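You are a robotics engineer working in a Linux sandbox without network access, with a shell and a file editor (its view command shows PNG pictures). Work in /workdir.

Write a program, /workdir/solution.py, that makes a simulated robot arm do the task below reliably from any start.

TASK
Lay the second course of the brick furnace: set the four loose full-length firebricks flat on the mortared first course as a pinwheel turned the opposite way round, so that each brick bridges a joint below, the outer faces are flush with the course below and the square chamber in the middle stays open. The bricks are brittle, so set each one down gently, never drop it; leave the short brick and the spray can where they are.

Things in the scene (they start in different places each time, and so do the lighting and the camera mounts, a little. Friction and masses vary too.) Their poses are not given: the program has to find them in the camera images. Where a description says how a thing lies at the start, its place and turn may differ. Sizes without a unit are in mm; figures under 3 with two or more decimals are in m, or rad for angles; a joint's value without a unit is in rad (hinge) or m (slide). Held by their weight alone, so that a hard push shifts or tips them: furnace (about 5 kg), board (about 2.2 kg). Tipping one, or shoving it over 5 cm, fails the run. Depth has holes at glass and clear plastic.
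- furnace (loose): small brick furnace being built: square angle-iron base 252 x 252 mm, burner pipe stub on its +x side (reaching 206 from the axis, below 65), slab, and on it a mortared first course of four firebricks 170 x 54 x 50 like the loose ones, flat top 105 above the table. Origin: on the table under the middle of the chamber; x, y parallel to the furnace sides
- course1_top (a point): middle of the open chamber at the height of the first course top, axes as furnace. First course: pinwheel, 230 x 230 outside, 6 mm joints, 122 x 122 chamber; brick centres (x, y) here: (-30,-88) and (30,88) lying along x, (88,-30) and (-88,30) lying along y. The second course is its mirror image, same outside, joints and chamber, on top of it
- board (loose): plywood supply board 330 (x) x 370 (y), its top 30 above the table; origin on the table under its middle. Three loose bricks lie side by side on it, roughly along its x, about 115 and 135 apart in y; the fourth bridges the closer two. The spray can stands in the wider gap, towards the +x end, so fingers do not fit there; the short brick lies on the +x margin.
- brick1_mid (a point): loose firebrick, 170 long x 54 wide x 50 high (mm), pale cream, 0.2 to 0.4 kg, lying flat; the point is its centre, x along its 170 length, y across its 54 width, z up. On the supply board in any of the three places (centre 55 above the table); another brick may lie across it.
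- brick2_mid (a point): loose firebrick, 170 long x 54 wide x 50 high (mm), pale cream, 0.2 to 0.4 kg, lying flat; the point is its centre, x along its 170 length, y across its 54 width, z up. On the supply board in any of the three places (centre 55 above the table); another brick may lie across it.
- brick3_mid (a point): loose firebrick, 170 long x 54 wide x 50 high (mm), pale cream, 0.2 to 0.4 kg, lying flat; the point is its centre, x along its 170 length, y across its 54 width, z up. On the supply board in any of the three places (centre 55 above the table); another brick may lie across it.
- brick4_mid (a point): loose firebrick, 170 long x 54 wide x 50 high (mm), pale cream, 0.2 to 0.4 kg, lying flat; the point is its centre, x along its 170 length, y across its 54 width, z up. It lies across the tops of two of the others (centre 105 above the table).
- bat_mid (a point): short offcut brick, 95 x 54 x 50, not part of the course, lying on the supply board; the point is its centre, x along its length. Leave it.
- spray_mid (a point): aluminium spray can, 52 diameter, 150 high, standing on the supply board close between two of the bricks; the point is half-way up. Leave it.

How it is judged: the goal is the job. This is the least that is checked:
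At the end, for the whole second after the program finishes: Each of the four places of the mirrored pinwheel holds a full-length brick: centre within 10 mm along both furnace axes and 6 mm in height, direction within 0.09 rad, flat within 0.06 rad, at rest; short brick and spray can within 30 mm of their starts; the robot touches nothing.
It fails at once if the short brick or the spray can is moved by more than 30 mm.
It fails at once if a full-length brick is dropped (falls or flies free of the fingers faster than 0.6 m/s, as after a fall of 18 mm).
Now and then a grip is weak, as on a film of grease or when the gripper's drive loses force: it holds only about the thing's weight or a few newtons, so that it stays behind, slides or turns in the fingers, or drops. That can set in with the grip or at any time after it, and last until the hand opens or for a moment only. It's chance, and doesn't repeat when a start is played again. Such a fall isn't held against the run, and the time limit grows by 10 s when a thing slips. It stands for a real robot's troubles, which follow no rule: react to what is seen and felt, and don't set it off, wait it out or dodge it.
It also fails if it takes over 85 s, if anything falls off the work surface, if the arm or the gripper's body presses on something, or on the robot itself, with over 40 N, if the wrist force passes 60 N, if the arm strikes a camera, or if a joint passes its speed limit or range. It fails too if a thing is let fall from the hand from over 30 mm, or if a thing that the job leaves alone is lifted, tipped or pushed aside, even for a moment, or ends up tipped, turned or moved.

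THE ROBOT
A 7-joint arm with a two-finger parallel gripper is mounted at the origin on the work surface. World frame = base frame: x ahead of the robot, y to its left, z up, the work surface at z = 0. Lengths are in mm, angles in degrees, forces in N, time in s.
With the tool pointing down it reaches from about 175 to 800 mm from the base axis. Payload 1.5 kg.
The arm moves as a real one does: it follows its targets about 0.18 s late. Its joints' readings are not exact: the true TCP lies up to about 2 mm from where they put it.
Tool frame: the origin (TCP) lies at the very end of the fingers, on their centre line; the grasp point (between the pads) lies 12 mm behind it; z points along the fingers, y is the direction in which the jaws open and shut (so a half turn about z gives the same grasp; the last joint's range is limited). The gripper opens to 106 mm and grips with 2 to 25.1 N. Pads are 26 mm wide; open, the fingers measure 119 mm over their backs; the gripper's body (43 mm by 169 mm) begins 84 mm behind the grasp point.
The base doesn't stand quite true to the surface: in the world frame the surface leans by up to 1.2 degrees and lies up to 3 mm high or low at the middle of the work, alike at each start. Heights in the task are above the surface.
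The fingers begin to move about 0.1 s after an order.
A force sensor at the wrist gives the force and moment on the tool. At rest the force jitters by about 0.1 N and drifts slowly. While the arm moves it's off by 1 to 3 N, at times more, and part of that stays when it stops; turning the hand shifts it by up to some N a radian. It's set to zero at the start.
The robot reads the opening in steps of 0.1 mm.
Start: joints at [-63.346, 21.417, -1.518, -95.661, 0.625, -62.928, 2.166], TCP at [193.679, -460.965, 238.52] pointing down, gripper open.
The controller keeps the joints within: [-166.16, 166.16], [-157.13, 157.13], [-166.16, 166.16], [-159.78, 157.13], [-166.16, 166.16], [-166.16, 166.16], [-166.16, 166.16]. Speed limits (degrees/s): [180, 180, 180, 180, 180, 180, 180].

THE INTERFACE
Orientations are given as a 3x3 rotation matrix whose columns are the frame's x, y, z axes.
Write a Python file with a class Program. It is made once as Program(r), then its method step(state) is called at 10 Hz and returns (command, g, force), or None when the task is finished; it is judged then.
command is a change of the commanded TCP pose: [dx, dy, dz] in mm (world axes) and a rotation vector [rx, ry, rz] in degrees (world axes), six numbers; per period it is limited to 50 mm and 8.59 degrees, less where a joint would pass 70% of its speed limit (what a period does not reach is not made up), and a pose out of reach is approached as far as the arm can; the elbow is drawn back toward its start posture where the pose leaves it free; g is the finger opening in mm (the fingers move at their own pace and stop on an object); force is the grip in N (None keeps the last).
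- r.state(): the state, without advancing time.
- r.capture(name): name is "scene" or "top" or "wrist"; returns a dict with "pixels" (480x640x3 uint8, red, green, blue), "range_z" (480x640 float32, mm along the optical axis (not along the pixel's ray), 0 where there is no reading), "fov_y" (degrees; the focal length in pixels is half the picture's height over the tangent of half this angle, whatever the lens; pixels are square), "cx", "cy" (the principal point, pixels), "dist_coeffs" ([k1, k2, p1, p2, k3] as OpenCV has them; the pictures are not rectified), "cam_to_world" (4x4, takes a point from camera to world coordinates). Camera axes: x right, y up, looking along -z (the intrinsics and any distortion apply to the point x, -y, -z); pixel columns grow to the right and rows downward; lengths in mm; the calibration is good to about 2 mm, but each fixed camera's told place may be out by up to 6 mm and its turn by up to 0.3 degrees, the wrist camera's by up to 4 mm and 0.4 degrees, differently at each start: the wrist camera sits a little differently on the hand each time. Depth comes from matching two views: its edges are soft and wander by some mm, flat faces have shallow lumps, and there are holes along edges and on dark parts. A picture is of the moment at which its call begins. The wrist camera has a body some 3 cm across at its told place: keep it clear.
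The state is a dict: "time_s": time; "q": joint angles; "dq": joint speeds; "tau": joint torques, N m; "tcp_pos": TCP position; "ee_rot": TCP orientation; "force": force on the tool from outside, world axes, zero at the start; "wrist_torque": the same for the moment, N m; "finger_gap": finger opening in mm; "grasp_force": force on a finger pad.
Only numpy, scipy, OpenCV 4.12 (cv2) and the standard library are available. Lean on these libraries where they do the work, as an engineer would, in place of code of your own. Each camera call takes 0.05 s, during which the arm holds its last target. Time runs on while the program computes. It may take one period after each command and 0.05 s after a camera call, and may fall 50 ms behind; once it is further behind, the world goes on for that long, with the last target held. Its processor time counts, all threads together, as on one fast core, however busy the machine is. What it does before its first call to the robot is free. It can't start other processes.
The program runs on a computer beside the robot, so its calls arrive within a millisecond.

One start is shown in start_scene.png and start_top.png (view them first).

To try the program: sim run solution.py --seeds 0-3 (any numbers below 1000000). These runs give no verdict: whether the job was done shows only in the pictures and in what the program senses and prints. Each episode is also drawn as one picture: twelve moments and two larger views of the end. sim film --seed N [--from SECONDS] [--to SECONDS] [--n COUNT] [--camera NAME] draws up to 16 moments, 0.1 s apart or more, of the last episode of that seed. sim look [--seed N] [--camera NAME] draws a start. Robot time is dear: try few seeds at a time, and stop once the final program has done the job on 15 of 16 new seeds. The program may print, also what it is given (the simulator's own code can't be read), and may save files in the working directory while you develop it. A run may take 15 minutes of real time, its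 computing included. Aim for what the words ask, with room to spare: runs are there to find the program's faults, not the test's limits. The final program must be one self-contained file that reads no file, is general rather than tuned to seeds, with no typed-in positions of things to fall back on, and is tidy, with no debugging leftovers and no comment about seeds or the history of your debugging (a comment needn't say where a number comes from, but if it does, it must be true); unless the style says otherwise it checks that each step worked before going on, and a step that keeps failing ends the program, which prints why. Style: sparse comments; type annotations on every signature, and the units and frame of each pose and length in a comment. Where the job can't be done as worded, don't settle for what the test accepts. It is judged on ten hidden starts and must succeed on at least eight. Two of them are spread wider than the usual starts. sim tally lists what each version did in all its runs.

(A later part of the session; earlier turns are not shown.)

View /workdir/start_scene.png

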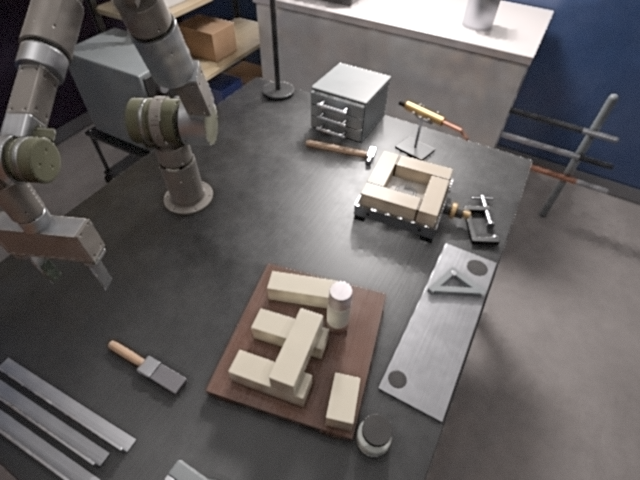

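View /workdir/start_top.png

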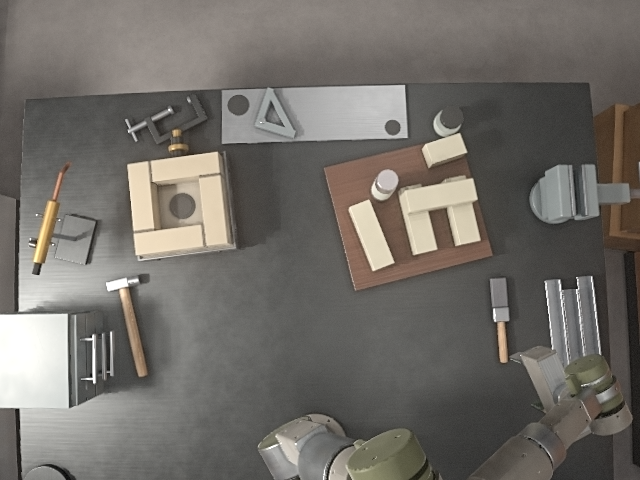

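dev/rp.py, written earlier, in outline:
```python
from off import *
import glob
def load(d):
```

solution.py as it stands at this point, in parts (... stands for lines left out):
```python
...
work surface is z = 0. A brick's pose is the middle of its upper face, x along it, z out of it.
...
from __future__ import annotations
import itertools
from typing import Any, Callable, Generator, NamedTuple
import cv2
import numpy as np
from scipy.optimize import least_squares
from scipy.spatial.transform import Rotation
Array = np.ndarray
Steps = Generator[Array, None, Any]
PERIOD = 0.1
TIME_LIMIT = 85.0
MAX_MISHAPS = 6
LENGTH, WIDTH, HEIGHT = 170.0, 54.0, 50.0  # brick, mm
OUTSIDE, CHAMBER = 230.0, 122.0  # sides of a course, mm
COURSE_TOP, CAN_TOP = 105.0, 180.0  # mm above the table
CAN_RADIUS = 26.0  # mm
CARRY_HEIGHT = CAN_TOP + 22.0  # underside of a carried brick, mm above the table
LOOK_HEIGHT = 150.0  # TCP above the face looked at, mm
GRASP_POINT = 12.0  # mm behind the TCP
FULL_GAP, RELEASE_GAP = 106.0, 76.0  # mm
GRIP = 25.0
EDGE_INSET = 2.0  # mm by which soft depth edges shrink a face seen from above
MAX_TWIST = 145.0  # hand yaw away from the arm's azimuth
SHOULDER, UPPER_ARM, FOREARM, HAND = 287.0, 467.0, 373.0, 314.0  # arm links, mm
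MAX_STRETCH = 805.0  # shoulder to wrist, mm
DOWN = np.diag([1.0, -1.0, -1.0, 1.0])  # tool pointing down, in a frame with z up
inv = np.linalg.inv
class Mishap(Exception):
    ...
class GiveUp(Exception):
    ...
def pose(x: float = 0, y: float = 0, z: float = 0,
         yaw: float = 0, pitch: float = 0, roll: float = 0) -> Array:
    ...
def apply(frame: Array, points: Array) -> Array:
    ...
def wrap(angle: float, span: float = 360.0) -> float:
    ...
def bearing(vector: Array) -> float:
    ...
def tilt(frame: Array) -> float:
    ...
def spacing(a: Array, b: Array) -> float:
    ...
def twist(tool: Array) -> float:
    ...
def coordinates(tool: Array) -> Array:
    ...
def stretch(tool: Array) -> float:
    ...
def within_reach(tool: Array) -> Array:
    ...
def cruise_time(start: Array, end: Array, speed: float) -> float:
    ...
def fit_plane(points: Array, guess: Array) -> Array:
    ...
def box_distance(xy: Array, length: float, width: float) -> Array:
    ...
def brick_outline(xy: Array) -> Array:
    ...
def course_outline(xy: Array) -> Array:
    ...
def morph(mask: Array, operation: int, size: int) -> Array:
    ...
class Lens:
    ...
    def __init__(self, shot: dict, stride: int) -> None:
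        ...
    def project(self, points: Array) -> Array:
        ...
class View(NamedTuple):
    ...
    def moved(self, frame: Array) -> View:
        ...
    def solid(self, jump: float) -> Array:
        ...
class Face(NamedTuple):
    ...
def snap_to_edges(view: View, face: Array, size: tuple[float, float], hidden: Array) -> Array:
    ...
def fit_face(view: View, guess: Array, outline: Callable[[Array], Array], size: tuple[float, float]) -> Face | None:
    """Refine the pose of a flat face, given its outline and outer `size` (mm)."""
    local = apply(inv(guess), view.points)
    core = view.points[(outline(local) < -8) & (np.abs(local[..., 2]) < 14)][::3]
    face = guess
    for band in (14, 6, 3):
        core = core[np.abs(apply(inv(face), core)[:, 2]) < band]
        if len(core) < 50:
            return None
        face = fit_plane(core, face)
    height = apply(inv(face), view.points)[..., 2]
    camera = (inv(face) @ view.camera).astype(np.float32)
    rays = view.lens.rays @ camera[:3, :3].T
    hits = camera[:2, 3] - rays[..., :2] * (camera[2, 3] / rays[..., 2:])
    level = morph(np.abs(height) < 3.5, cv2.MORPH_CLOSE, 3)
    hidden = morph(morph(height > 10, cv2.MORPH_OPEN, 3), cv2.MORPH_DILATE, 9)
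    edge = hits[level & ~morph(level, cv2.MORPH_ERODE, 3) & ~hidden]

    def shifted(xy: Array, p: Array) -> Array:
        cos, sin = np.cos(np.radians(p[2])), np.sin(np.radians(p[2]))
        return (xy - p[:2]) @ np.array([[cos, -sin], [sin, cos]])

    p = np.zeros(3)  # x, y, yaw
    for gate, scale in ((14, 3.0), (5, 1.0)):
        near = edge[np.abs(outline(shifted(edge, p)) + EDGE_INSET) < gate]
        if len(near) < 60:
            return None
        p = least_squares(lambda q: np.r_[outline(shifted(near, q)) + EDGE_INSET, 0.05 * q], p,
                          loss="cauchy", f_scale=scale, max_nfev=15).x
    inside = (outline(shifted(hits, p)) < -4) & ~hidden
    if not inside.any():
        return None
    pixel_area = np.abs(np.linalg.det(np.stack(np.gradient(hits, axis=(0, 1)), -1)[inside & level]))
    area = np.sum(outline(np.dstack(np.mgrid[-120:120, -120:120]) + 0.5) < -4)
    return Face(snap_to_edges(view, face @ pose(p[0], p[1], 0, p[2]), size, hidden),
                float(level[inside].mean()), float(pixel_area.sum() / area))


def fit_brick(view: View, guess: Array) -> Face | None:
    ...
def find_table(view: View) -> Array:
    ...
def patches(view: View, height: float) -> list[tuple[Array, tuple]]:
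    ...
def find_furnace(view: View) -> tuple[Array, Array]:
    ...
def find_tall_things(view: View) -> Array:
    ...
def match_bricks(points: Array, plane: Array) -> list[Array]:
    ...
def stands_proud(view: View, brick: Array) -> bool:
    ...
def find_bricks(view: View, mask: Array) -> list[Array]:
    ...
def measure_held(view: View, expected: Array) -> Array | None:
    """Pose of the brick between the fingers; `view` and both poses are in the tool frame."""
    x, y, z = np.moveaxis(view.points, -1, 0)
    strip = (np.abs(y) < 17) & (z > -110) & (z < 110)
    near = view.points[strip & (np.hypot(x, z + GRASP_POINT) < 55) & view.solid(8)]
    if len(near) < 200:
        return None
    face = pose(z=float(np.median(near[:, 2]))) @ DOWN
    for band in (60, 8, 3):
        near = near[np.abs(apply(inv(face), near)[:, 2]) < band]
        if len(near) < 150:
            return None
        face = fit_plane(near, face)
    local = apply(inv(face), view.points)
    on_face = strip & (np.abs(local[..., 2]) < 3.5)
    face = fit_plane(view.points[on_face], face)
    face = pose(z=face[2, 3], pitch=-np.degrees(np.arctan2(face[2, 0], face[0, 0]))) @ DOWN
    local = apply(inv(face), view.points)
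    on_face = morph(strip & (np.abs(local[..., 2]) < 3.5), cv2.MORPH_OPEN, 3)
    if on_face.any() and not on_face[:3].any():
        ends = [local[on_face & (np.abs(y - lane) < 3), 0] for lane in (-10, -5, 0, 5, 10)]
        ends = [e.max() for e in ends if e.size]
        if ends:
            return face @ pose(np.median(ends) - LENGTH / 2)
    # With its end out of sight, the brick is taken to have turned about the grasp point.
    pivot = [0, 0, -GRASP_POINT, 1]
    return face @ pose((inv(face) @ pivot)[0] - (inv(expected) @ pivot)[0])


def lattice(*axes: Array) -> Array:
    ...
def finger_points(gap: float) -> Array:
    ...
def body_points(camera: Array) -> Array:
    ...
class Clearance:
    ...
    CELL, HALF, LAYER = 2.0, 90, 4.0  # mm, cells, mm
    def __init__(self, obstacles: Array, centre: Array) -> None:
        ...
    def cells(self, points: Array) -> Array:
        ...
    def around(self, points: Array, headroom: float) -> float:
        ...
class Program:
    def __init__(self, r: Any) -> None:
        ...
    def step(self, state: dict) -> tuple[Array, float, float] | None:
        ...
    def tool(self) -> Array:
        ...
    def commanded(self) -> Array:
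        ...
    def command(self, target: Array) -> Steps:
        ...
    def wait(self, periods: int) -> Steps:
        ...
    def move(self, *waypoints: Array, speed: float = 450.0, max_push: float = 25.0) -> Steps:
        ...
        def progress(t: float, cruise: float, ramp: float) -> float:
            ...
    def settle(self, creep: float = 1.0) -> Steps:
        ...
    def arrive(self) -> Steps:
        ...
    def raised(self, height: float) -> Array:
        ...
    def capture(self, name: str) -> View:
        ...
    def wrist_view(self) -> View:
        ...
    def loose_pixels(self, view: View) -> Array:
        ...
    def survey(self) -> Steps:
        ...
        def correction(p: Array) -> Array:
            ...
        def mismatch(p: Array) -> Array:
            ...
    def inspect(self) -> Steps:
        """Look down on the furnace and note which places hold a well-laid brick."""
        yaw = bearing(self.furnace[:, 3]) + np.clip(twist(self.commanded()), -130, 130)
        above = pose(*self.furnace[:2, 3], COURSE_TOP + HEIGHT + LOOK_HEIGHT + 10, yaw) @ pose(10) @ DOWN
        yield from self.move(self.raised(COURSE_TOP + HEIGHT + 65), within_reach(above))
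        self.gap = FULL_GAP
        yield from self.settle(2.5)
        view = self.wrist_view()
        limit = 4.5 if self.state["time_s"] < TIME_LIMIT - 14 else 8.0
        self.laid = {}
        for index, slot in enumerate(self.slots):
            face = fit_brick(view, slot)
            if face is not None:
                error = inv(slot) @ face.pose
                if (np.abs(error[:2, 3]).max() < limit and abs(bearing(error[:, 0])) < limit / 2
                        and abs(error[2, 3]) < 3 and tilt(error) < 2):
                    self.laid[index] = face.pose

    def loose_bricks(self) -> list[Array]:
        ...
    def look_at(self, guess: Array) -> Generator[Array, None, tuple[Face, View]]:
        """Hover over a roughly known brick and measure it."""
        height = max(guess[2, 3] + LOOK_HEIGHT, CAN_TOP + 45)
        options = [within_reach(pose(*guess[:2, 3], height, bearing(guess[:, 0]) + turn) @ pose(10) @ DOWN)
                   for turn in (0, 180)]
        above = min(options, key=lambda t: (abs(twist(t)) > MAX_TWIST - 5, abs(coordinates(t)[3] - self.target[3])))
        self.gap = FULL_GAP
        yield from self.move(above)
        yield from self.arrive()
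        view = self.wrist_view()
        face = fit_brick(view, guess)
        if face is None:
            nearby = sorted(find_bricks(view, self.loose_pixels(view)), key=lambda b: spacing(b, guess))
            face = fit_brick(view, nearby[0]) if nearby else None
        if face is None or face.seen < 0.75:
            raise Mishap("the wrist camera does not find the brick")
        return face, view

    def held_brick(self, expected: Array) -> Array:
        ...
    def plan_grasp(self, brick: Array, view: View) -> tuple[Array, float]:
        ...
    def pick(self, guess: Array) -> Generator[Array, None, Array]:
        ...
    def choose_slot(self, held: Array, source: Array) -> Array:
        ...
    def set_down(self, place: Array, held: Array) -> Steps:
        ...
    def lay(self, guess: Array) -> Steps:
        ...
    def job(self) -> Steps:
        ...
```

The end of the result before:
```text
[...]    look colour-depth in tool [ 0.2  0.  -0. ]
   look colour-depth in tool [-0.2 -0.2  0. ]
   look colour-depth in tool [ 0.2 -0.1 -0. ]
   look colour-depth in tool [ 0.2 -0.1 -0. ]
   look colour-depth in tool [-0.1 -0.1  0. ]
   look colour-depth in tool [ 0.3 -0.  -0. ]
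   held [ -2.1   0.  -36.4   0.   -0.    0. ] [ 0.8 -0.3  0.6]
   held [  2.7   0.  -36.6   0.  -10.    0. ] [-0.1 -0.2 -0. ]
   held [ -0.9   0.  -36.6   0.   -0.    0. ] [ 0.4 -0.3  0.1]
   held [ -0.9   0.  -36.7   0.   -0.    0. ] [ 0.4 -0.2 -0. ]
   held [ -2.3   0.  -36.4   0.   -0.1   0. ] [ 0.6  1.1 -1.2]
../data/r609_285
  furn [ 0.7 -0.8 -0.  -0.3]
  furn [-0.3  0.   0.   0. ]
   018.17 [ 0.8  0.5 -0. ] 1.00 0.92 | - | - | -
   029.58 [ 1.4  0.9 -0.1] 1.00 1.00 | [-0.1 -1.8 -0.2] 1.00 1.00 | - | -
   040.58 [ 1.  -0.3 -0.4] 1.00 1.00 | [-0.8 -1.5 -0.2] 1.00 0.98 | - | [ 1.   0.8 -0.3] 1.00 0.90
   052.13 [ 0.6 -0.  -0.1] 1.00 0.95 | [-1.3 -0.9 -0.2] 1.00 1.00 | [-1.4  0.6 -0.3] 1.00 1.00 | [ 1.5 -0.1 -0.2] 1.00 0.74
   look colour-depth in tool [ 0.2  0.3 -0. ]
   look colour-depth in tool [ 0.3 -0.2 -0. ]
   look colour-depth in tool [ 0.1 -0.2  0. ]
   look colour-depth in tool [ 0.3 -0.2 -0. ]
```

```bash
cd /workdir; python3 - <<'E'
s=open('solution.py').read()
s=s.replace("""    edge = hits[level & ~morph(level, cv2.MORPH_ERODE, 3) & ~hidden]
""","""    rim = level & ~morph(level, cv2.MORPH_ERODE, 3) & ~hidden
    weight = level.astype(np.float32)
    edge = hits[rim]
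    inward = cv2.blur(hits * weight[..., None], (5, 5))[rim] / cv2.blur(weight, (5, 5))[rim, None]
""")
s=s.replace("""        near = edge[np.abs(outline(shifted(edge, p)) + EDGE_INSET) < gate]
""","""        distance = outline(shifted(edge, p))
        # A neighbour's edge faces the other way, and is left out.
        near = edge[(np.abs(distance + EDGE_INSET) < gate) & (outline(shifted(inward, p)) < distance - 0.3)]
""")
s=s.replace("np.median(ends) - LENGTH / 2)","np.median(ends) + EDGE_INSET / 2 - LENGTH / 2)")
s=s.replace("bearing(guess[:, 0]) + turn) @ pose(10) @ DOWN)","bearing(guess[:, 0]) + turn) @ DOWN)")
s=s.replace("COURSE_TOP + HEIGHT + LOOK_HEIGHT + 10, yaw) @ pose(10) @ DOWN","COURSE_TOP + HEIGHT + 205, yaw) @ pose(-8) @ DOWN")
open('solution.py','w').write(s)
E
cd dev; python3 rp.py ../data/r482* ../data/r550* | grep -v look; cat > lg.py <<'E'
from rp import *
p,r,log=load(sys.argv[1])
for st,t,g,h,c in log:
    if float(sys.argv[2])<st['time_s']<float(sys.argv[3]): print(f"{st['time_s']:.2f}",t,c[:3],g,h,f"gap {st['finger_gap']:.1f} gf {st['grasp_force']:.1f}",st['force'])
E
python3 lg.py ../data/r570_222 9.5 11.6;echo; python3 lg.py ../data/r570_222 51.3 53; echo; python3 lg.py ../data/r570_222 58.6 66.2
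```

```text
../data/r482_232
  furn [ 0.1  0.7 -0.1 -0. ]
  furn [-0.1 -0.2 -0.   0.1]
   017.35 - | [2.  0.1 0. ] 1.00 0.96 | - | -
   028.59 - | [ 2.2 -0.2  0. ] 1.00 1.00 | [-2.  -1.7 -0.1] 1.00 1.00 | -
   039.52 [ 1.8  1.8 -0.2] 1.00 0.91 | [ 2.7 -1.2  0. ] 1.00 1.00 | [-2.2 -2.  -0. ] 1.00 0.99 | -
   051.83 [ 2.1  1.5 -0.3] 1.00 1.00 | [ 1.8 -0.8  0. ] 1.00 1.00 | [-2.8 -1.9 -0.2] 1.00 0.82 | [-1.4  1.3 -0. ] 1.00 0.95
   052.62 [ 2.   1.5 -0.2] 1.00 1.00 | [ 1.8 -0.3  0.2] 1.00 0.99 | [-2.5 -1.8 -0.1] 1.00 0.73 | [-1.  1.  0.] 1.00 0.94
   053.69 [ 1.9  1.5 -0.2] 1.00 1.00 | [ 1.7 -0.2  0.1] 1.00 0.98 | [-2.4 -1.7 -0.1] 1.00 0.75 | [-1.3  0.9  0.1] 1.00 0.94
   054.59 [ 2.   1.5 -0.2] 1.00 1.00 | [ 1.8 -0.3  0.1] 1.00 0.97 | [-2.5 -1.8 -0.1] 1.00 0.76 | [-1.3  0.9  0.1] 1.00 0.93
../data/r550_320
  furn [ 0.6  0.3 -0.  -0.2]
  furn [ 0.1 -0.1  0.  -0. ]
   018.47 - | - | [-2.5  1.2 -0.1] 1.00 1.00 | -
   030.68 - | [ 0.7 -0.7  0.1] 1.00 1.00 | [-1.7  0.2  0.1] 1.00 0.74 | -
   041.69 - | [ 0.4 -0.8  0.1] 1.00 0.98 | [-1.9  0.4 -0. ] 1.00 0.88 | [ 1.1  1.  -0.4] 1.00 0.90
   042.44 - | [ 0.3 -0.6  0.1] 1.00 0.89 | [-1.6  0.5  0. ] 1.00 0.79 | [ 1.   0.7 -0.3] 1.00 0.89
   051.94 - | [ 0.2 -1.3 -0.1] 1.00 1.00 | [-1.9  1.   0. ] 1.00 1.00 | [ 2.2  0.4 -0.3] 1.00 0.72
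   064.09 [-1.2  1.3 -0.1] 1.00 1.00 | [ 1.9 -0.6  0.4] 1.00 0.87 | [-2.8  0.3  0.1] 1.00 0.88 | [ 1.1  1.1 -0.4] 1.00 1.00
   064.84 [-1.   1.  -0.1] 1.00 0.88 | [ 1.5 -0.7  0.4] 1.00 0.80 | [-3.   0.7  0.2] 1.00 0.85 | [ 1.5  1.1 -0.4] 1.00 1.00
9.56 [ 538.5 -255.8  105.5   84.6   -0.    -0.2] [ 539.4 -256.   136.4] 78.0 False gap 78.0 gf 0.0 [-1.7  1.6  0.5]
9.66 [ 538.6 -255.8   96.2   84.6   -0.    -0.2] [ 539.2 -255.7  125.6] 78.0 False gap 78.0 gf 0.0 [-1.5  1.6  0.2]
9.76 [ 538.6 -255.8   93.1   84.6   -0.    -0.2] [ 538.8 -255.3  113.2] 78.0 False gap 78.0 gf 0.0 [-2.3  1.5 -0.4]
9.86 [ 538.6 -255.8   93.1   84.6   -0.    -0.2] [ 538.4 -255.1  102.5] 78.0 False gap 78.0 gf 0.0 [-1.8  1.8 -0.6]
9.96 [ 538.6 -255.8   93.1   84.6   -0.    -0.2] [ 538.3 -255.1   96.2] 78.0 False gap 78.0 gf 0.0 [-2.1  1.5 -0.3]
10.06 [ 538.6 -255.8   93.1   84.6   -0.    -0.2] [ 538.7 -255.3   94.2] 78.0 False gap 78.0 gf 0.0 [-2.   1.8  0.2]
10.16 [ 538.6 -255.8   93.1   84.6   -0.    -0.2] [ 538.9 -255.4   93.8] 0.0 False gap 78.0 gf 0.0 [-2.   1.9 -0.1]
10.26 [ 538.6 -255.8   93.1   84.6   -0.    -0.2] [ 538.9 -255.4   93.5] 0.0 False gap 78.0 gf 0.0 [-2.1  1.6 -0. ]
10.36 [ 538.6 -255.8   93.1   84.6   -0.    -0.2] [ 538.7 -255.3   93.2] 0.0 False gap 64.2 gf 0.0 [-1.9  1.7 -0. ]
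10.46 [ 538.6 -255.8   96.9   84.6   -0.    -0.2] [ 538.6 -255.3   93.1] 0.0 True gap 53.9 gf 25.0 [-1.9  1.8  0.4]
10.56 [ 538.5 -255.8  108.1   84.6   -0.    -0.2] [ 538.6 -255.3   93.1] 0.0 True gap 53.9 gf 25.0 [-1.6  1.6  0.5]
10.66 [ 538.5 -255.8  119.4   84.6   -0.    -0.2] [ 537.7 -254.7   93.4] 0.0 True gap 53.9 gf 20.1 [-1.   1.6 -2.6]
10.76 [ 538.5 -255.8  123.1   84.6   -0.    -0.2] [ 536.7 -254.1  100.2] 0.0 True gap 53.9 gf 19.5 [-2.4  2.3 -2.2]
10.86 [ 538.5 -255.8  128.2   84.6   -0.    -0.2] [ 537.4 -255.3  111.4] 0.0 True gap 53.9 gf 19.5 [-3.   1.7 -1. ]
10.96 [ 538.5 -255.8  143.5   84.6   -0.    -0.2] [ 538.4 -255.5  119.3] 0.0 True gap 53.9 gf 19.5 [-2.3  1.6 -1.2]
11.06 [ 538.5 -255.8  169.1   84.6   -0.    -0.2] [ 538.5 -255.1  124.7] 0.0 True gap 53.8 gf 19.5 [-1.8  1.7 -2. ]
11.16 [ 538.5 -255.8  169.1   84.6   -0.    -0.2] [ 538.3 -255.6  136.3] 76.0 False gap 28.6 gf 0.0 [-2.1  2.1 -0.3]
11.26 [ 538.5 -255.8  169.1   84.6   -0.    -0.2] [ 538.7 -256.2  154.6] 76.0 False gap 3.6 gf 0.0 [-2.1  1.9  0.3]
11.36 [ 538.5 -255.8  169.1   84.6   -0.    -0.2] [ 540.2 -256.2  166.2] 76.0 False gap 17.5 gf 0.0 [-2.   1.6  0.6]
11.46 [ 538.5 -255.8  175.    84.6   -0.    -0.2] [ 538.4 -255.3  167.3] 76.0 False gap 38.7 gf 0.0 [-2.3  1.8 -0.1]
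11.56 [ 538.5 -255.8  193.    84.6   -0.    -0.2] [ 538.3 -254.9  168. ] 76.0 False gap 60.8 gf 0.0 [-1.9  1.8 -0.3]

51.33 [ 501.6 -309.4   43.2   -9.8   -0.1   -0.2] [ 501.1 -309.3   63.4] 78.0 False gap 78.0 gf 0.0 [-0.1  1.7  0. ]
51.42 [ 501.6 -309.4   43.2   -9.8   -0.1   -0.2] [ 500.6 -309.1   52.6] 78.0 False gap 78.0 gf 0.0 [ 0.4  1.  -0.1]
51.52 [ 501.6 -309.4   43.2   -9.8   -0.1   -0.2] [ 500.5 -309.    46.3] 78.0 False gap 78.0 gf 0.0 [ 0.1  1.5 -0.5]
51.62 [ 501.6 -309.4   43.2   -9.8   -0.1   -0.2] [ 500.8 -309.4   44.3] 78.0 False gap 78.0 gf 0.0 [-0.2  1.4 -0.1]
51.73 [ 501.6 -309.4   43.2   -9.8   -0.1   -0.2] [ 501.1 -309.5   43.9] 0.0 False gap 78.0 gf 0.0 [-0.2  1.3  0.1]
51.83 [ 501.6 -309.4   43.2   -9.8   -0.1   -0.2] [ 501.1 -309.5   43.6] 0.0 False gap 78.0 gf 0.0 [-0.1  1.5 -0.2]
51.92 [ 501.6 -309.4   43.2   -9.8   -0.1   -0.2] [ 501.  -309.4   43.4] 0.0 False gap 64.2 gf 0.0 [-0.2  1.5  0. ]
52.02 [ 501.6 -309.4   47.    -9.8   -0.1   -0.2] [ 501.  -309.4   43.3] 0.0 True gap 53.9 gf 25.0 [-0.1  1.4  0.3]
52.12 [ 501.6 -309.3   58.2   -9.8   -0.1   -0.2] [ 501.  -309.4   43.3] 0.0 True gap 53.9 gf 25.0 [-0.2  1.5  1. ]
52.23 [ 501.6 -309.3   69.5   -9.8   -0.1   -0.2] [ 500.3 -309.1   43.9] 0.0 True gap 54.0 gf 11.9 [ 0.5  0.6 -1.7]
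52.33 [ 501.6 -309.3   73.2   -9.8   -0.1   -0.2] [ 498.4 -308.5   50.6] 0.0 True gap 54.0 gf 11.7 [-0.9  0.8 -1.9]
52.42 [ 501.6 -309.3   77.7   -9.8   -0.1   -0.2] [ 500.1 -308.8   61.6] 0.0 True gap 54.0 gf 11.7 [-0.4  1.3 -1.6]
52.52 [ 501.6 -309.3   91.1   -9.8   -0.1   -0.2] [ 501.1 -309.    69.4] 0.0 True gap 53.9 gf 11.7 [ 0.2  1.4 -0.8]
52.62 [ 501.6 -309.3  113.4   -9.8   -0.1   -0.2] [ 500.4 -308.9   74.4] 0.0 True gap 53.9 gf 11.7 [-0.2  1.  -1.5]
52.73 [ 501.6 -309.3  113.4   -9.8   -0.1   -0.2] [ 500.5 -308.9   84.4] 76.0 False gap 33.3 gf 0.0 [ 0.   0.5 -0.5]
52.83 [ 501.6 -309.3  113.4   -9.8   -0.1   -0.2] [ 501.  -309.2  100.4] 76.0 False gap 4.6 gf 0.0 [-0.7  1.   0.8]
52.92 [ 501.6 -309.3  113.4   -9.8   -0.1   -0.2] [ 502.2 -310.3  110.8] 76.0 False gap 18.3 gf 0.0 [0.4 1.1 0.7]

58.67 [ 501.5 -309.1   46.3   -9.9   -0.1   -0.2] [ 501.4 -309.2   75.9] 78.0 False gap 78.0 gf 0.0 [0.3 1.9 0.4]
58.77 [ 501.5 -309.1   43.2   -9.9   -0.1   -0.2] [ 501.  -309.    63.4] 78.0 False gap 78.0 gf 0.0 [-0.7  1.8 -0.1]
58.88 [ 501.5 -309.1   43.2   -9.9   -0.1   -0.2] [ 500.5 -308.8   52.6] 78.0 False gap 78.0 gf 0.0 [ 0.   1.8 -0.4]
58.98 [ 501.5 -309.1   43.2   -9.9   -0.1   -0.2] [ 500.4 -308.8   46.3] 78.0 False gap 78.0 gf 0.0 [-0.1  1.7 -0.7]
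59.08 [ 501.5 -309.1   43.2   -9.9   -0.1   -0.2] [ 500.7 -309.    44.2] 78.0 False gap 78.0 gf 0.0 [-0.1  1.6 -0.1]
59.17 [ 501.5 -309.1   43.2   -9.9   -0.1   -0.2] [ 501.  -309.2   43.8] 0.0 False gap 78.0 gf 0.0 [-0.1  1.6 -0.2]
59.27 [ 501.5 -309.1   43.2   -9.9   -0.1   -0.2] [ 501.  -309.2   43.5] 0.0 False gap 78.0 gf 0.0 [-0.1  1.5  0. ]
59.38 [ 501.5 -309.1   43.2   -9.9   -0.1   -0.2] [ 500.9 -309.1   43.3] 0.0 False gap 64.2 gf 0.0 [-0.1  1.5  0. ]
59.48 [ 501.5 -309.1   46.9   -9.9   -0.1   -0.2] [ 500.8 -309.1   43.2] 0.0 True gap 53.9 gf 25.0 [0.1 1.5 0.8]
59.58 [ 501.5 -309.    58.2   -9.9   -0.1   -0.2] [ 500.8 -309.1   43.2] 0.0 True gap 53.9 gf 25.0 [-0.2  1.6  1.8]
59.67 [ 501.5 -309.    69.4   -9.9   -0.1   -0.2] [ 500.1 -308.3   43.4] 0.0 True gap 53.9 gf 25.0 [ 0.9  0.8 -4.6]
59.77 [ 501.5 -309.    73.2   -9.9   -0.1   -0.2] [ 498.2 -306.8   49.7] 0.0 True gap 53.9 gf 25.0 [-0.   1.4 -4.7]
59.88 [ 501.5 -309.    77.7   -9.9   -0.1   -0.2] [ 499.6 -308.3   61.2] 0.0 True gap 53.9 gf 25.0 [-0.1  1.4 -3.3]
59.98 [ 501.5 -309.    91.1   -9.9   -0.1   -0.2] [ 500.8 -309.1   69.4] 0.0 True gap 53.9 gf 25.0 [ 0.4  1.1 -3.6]
60.08 [ 501.5 -309.   113.4   -9.9   -0.1   -0.2] [ 499.9 -308.2   74. ] 0.0 True gap 53.9 gf 25.0 [-0.4  1.8 -4.6]
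60.17 [ 501.5 -309.   144.1   -9.9   -0.1   -0.2] [ 499.5 -307.9   83.3] 0.0 True gap 53.9 gf 25.0 [-0.2  1.5 -5. ]
60.27 [ 501.5 -309.   174.8   -9.9   -0.1   -0.2] [ 500.  -308.4  100.8] 0.0 True gap 53.9 gf 25.0 [-0.3  1.2 -4.6]
60.38 [ 501.5 -309.   197.1   -9.9   -0.1   -0.2] [ 500.2 -308.5  125.7] 0.0 True gap 53.9 gf 25.0 [-0.1  1.4 -4.1]
60.48 [ 501.5 -309.   210.5   -9.9   -0.1   -0.2] [ 501.  -309.2  154.9] 0.0 True gap 53.9 gf 25.0 [-0.1  1.5 -3.7]
60.58 [ 501.5 -309.   215.    -9.9   -0.1   -0.2] [ 501.3 -309.6  181.1] 0.0 True gap 53.9 gf 25.0 [ 0.6  1.2 -3.3]
60.67 [ 501.3 -303.2  215.    -9.    -0.1   -0.2] [ 501.1 -309.5  199.7] 0.0 True gap 53.9 gf 25.0 [ 0.1  1.6 -2.7]
60.83 [ 500.5 -285.7  215.    -6.3   -0.1   -0.2] [ 500.6 -309.1  212. ] 0.0 True gap 53.9 gf 25.0 [ 0.2  0.9 -3. ]
60.92 [ 499.2 -256.7  215.    -1.9   -0.1   -0.2] [ 500.  -306.7  213.5] 0.0 True gap 53.9 gf 25.0 [ 0.2  0.1 -3.6]
61.02 [ 497.4 -216.4  215.     4.2   -0.1   -0.2] [ 498.8 -295.9  214.3] 0.0 True gap 53.9 gf 25.0 [-0.6 -0.5 -3.8]
61.12 [ 495.5 -173.1  215.1   10.8   -0.1   -0.1] [ 498.8 -272.8  214.5] 0.0 True gap 53.9 gf 25.0 [ 0.9 -0.1 -3.9]
61.23 [ 493.6 -129.7  215.1   17.4   -0.1   -0.1] [ 498.1 -240.1  215.2] 0.0 True gap 53.9 gf 25.0 [-0.4  1.4 -3.7]
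61.33 [491.7 -86.3 215.1  24.   -0.1  -0.1] [ 497.5 -199.8  215.8] 0.0 True gap 53.9 gf 25.0 [-0.8  1.6 -4.4]
61.42 [489.8 -43.  215.1  30.6  -0.1  -0.1] [ 496.1 -157.2  216.2] 0.0 True gap 53.9 gf 25.0 [-1.3  1.9 -4.1]
61.52 [487.9   0.4 215.2  37.2  -0.1  -0.1] [ 494.3 -114.3  216.5] 0.0 True gap 53.9 gf 25.0 [-0.1  1.1 -3.8]
61.62 [486.   43.7 215.2  43.8  -0.   -0.1] [492.4 -71.1 216.7] 0.0 True gap 53.9 gf 25.0 [-0.3  2.6 -3.7]
61.73 [484.   87.1 215.2  50.4  -0.   -0.1] [490.5 -28.  216.8] 0.0 True gap 53.9 gf 25.0 [-1.3  2.8 -3.3]
61.83 [482.1 130.5 215.2  57.   -0.   -0. ] [488.6  15.1 216.8] 0.0 True gap 53.9 gf 25.0 [-1.5  1.6 -3.5]
61.92 [480.4 170.7 215.2  63.2  -0.   -0. ] [487.   58.3 216.8] 0.0 True gap 53.9 gf 25.0 [-1.2  1.9 -4.2]
62.02 [479.1 199.8 215.3  67.6  -0.   -0. ] [483.6 101.1 216.9] 0.0 True gap 53.9 gf 25.0 [-1.8  1.6 -4.5]
62.12 [478.3 217.2 215.3  70.2  -0.   -0. ] [481.8 142.6 216.8] 0.0 True gap 53.9 gf 25.0 [-1.6  1.9 -4.4]
62.23 [478.  223.  215.3  71.1  -0.   -0. ] [479.5 177.9 216.7] 0.0 True gap 53.9 gf 25.0 [-0.9  2.9 -4.5]
62.33 [478.  223.  212.5  71.1  -0.   -0. ] [477.6 202.5 216.4] 0.0 True gap 53.9 gf 25.0 [-2.   3.  -4.1]
62.48 [478.  222.9 204.2  71.1  -0.   -0. ] [476.8 219.  215.9] 0.0 True gap 53.9 gf 25.0 [-1.8  2.6 -3.8]
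62.58 [478.  222.9 193.4  71.1  -0.   -0. ] [477.  220.9 214. ] 0.0 True gap 53.9 gf 25.0 [-2.3  2.1 -2.9]
62.67 [478.  222.8 185.1  71.1  -0.   -0. ] [478.8 221.7 209. ] 0.0 True gap 53.9 gf 25.0 [-1.7  2.  -3.4]
62.77 [478.  222.8 182.3  71.1  -0.   -0. ] [478.4 222.4 200.1] 0.0 True gap 53.9 gf 25.0 [-1.6  2.2 -3.5]
62.88 [478.  222.8 182.3  71.1  -0.   -0. ] [477.3 222.2 190.5] 0.0 True gap 53.9 gf 25.0 [-1.3  2.4 -4.3]
62.98 [478.  222.8 182.3  71.1  -0.   -0. ] [477.2 222.4 185. ] 0.0 True gap 53.9 gf 25.0 [-2.1  2.4 -4.1]
63.08 [478.  222.8 182.3  71.1  -0.   -0. ] [477.2 222.7 183.1] 0.0 True gap 53.9 gf 25.0 [-1.6  2.3 -3.5]
63.17 [478.  222.8 182.3  71.1  -0.   -0. ] [476.3 222.4 182. ] 0.0 True gap 53.9 gf 25.0 [-1.9  2.1 -3.9]
63.27 [478.  222.8 182.3  71.1  -0.   -0. ] [476.5 222.4 181.8] 0.0 True gap 53.9 gf 25.0 [-2.1  2.1 -3.7]
63.38 [478.  222.8 182.3  71.1  -0.   -0. ] [476.9 222.7 182.1] 0.0 True gap 53.9 gf 25.0 [-1.5  2.1 -3.7]
63.48 [478.  222.8 182.3  71.1  -0.    0. ] [477.  222.8 182. ] 0.0 True gap 53.9 gf 25.0 [-1.6  2.1 -3.8]
63.58 [478.  222.8 182.3  71.1  -0.    0. ] [477.1 222.8 182.1] 0.0 True gap 53.9 gf 25.0 [-1.6  1.9 -3.8]
63.67 [478.  222.8 182.3  71.1  -0.    0. ] [477.7 222.9 182.2] 0.0 True gap 53.9 gf 25.0 [-1.7  1.9 -3.9]
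63.77 [478.  222.8 179.5  71.1  -0.    0. ] [478.1 222.8 182.3] 0.0 True gap 53.9 gf 25.0 [-1.8  2.  -3.7]
63.92 [477.9 222.7 171.1  71.1  -0.    0. ] [478.2 223.  182.2] 0.0 True gap 53.9 gf 25.0 [-1.7  2.1 -3.6]
64.03 [477.9 222.6 158.6  71.1  -0.    0. ] [478.5 223.  180.8] 0.0 True gap 53.9 gf 25.0 [-1.8  1.6 -3.5]
64.12 [477.9 222.5 146.   71.1  -0.    0. ] [480.2 223.8 176.1] 0.0 True gap 53.9 gf 25.0 [-1.4  2.  -2.5]
64.22 [477.9 222.4 133.5  71.1  -0.    0. ] [479.  223.3 165.7] 0.0 True gap 53.9 gf 25.0 [-2.6  2.1 -3.8]
64.33 [477.8 222.4 125.1  71.1  -0.    0. ] [478.5 222.9 153.5] 0.0 True gap 53.9 gf 25.0 [-1.6  2.2 -4.2]
64.42 [477.8 222.4 122.3  71.1  -0.    0. ] [478.3 222.8 141.4] 0.0 True gap 53.9 gf 25.0 [-2.2  2.2 -3.5]
64.53 [477.8 222.4 122.3  71.1  -0.    0. ] [477.8 222.5 131.2] 0.0 True gap 53.9 gf 25.0 [-2.2  2.  -4.2]
64.62 [477.8 222.4 122.3  71.1  -0.    0. ] [477.8 222.4 125.4] 0.0 True gap 53.9 gf 25.0 [-1.8  2.2 -4. ]
64.72 [477.8 222.4 122.3  71.1  -0.    0. ] [478.2 222.6 123.5] 0.0 True gap 53.9 gf 25.0 [-1.8  2.1 -3.8]
64.83 [478.  222.8 120.8  71.1  -0.    0. ] [478.  222.4 122.9] 0.0 True gap 53.9 gf 25.0 [-1.7  2.1 -3.5]
64.97 [478.  222.8 119.8  71.1  -0.    0. ] [477.2 222.1 122.1] 0.0 True gap 53.9 gf 25.0 [-2.   1.8 -3.7]
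65.08 [478.  222.8 118.8  71.1  -0.    0. ] [477.7 222.4 121.4] 0.0 True gap 53.9 gf 25.0 [-1.4  2.  -3.9]
65.17 [478.  222.8 117.8  71.1  -0.    0. ] [477.8 222.7 120.4] 0.0 True gap 53.9 gf 25.0 [-2.   2.2 -3.7]
65.28 [478.  222.8 116.8  71.1  -0.    0. ] [478.  222.7 119.4] 0.0 True gap 53.9 gf 25.0 [-1.8  2.1 -3.8]
65.38 [478.  222.8 115.8  71.1  -0.    0. ] [478.1 222.8 118.4] 0.0 True gap 53.9 gf 25.0 [-2.3  2.  -3.7]
65.47 [478.  222.8 114.8  71.1  -0.    0. ] [478.1 222.8 117.6] 0.0 True gap 53.9 gf 25.0 [-2.7  1.8 -1.4]
65.58 [478.5 223.  117.5  71.1  -0.   -0.1] [478.5 223.  117.5] 0.0 True gap 53.9 gf 25.0 [-3.5  2.1  2.1]
65.67 [478.5 223.  117.5  71.1  -0.   -0.1] [478.9 223.  117.5] 76.0 False gap 53.9 gf 25.0 [-4.3  1.8  5.9]
65.78 [478.5 223.  117.5  71.1  -0.   -0.1] [479.1 223.  117.5] 76.0 False gap 53.9 gf 25.0 [-3.4  1.9  2.5]
65.88 [478.5 223.  117.5  71.1  -0.   -0.1] [479.5 223.3 117.3] 76.0 False gap 67.6 gf 0.0 [-1.8  2.1 -0.3]
65.97 [478.5 223.  122.9  71.1  -0.   -0.1] [479.3 223.2 117.4] 76.0 False gap 75.0 gf 0.0 [-1.8  2.2 -0.2]
66.08 [478.5 223.  139.2  71.1  -0.   -0.1] [478.9 223.1 117.6] 76.0 False gap 75.9 gf 0.0 [-1.7  2.  -0.5]
66.17 [478.5 223.  166.2  71.1  -0.   -0.1] [478.  222.7 119.7] 76.0 False gap 76.0 gf 0.0 [-1.6  2.2 -1.2]
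```

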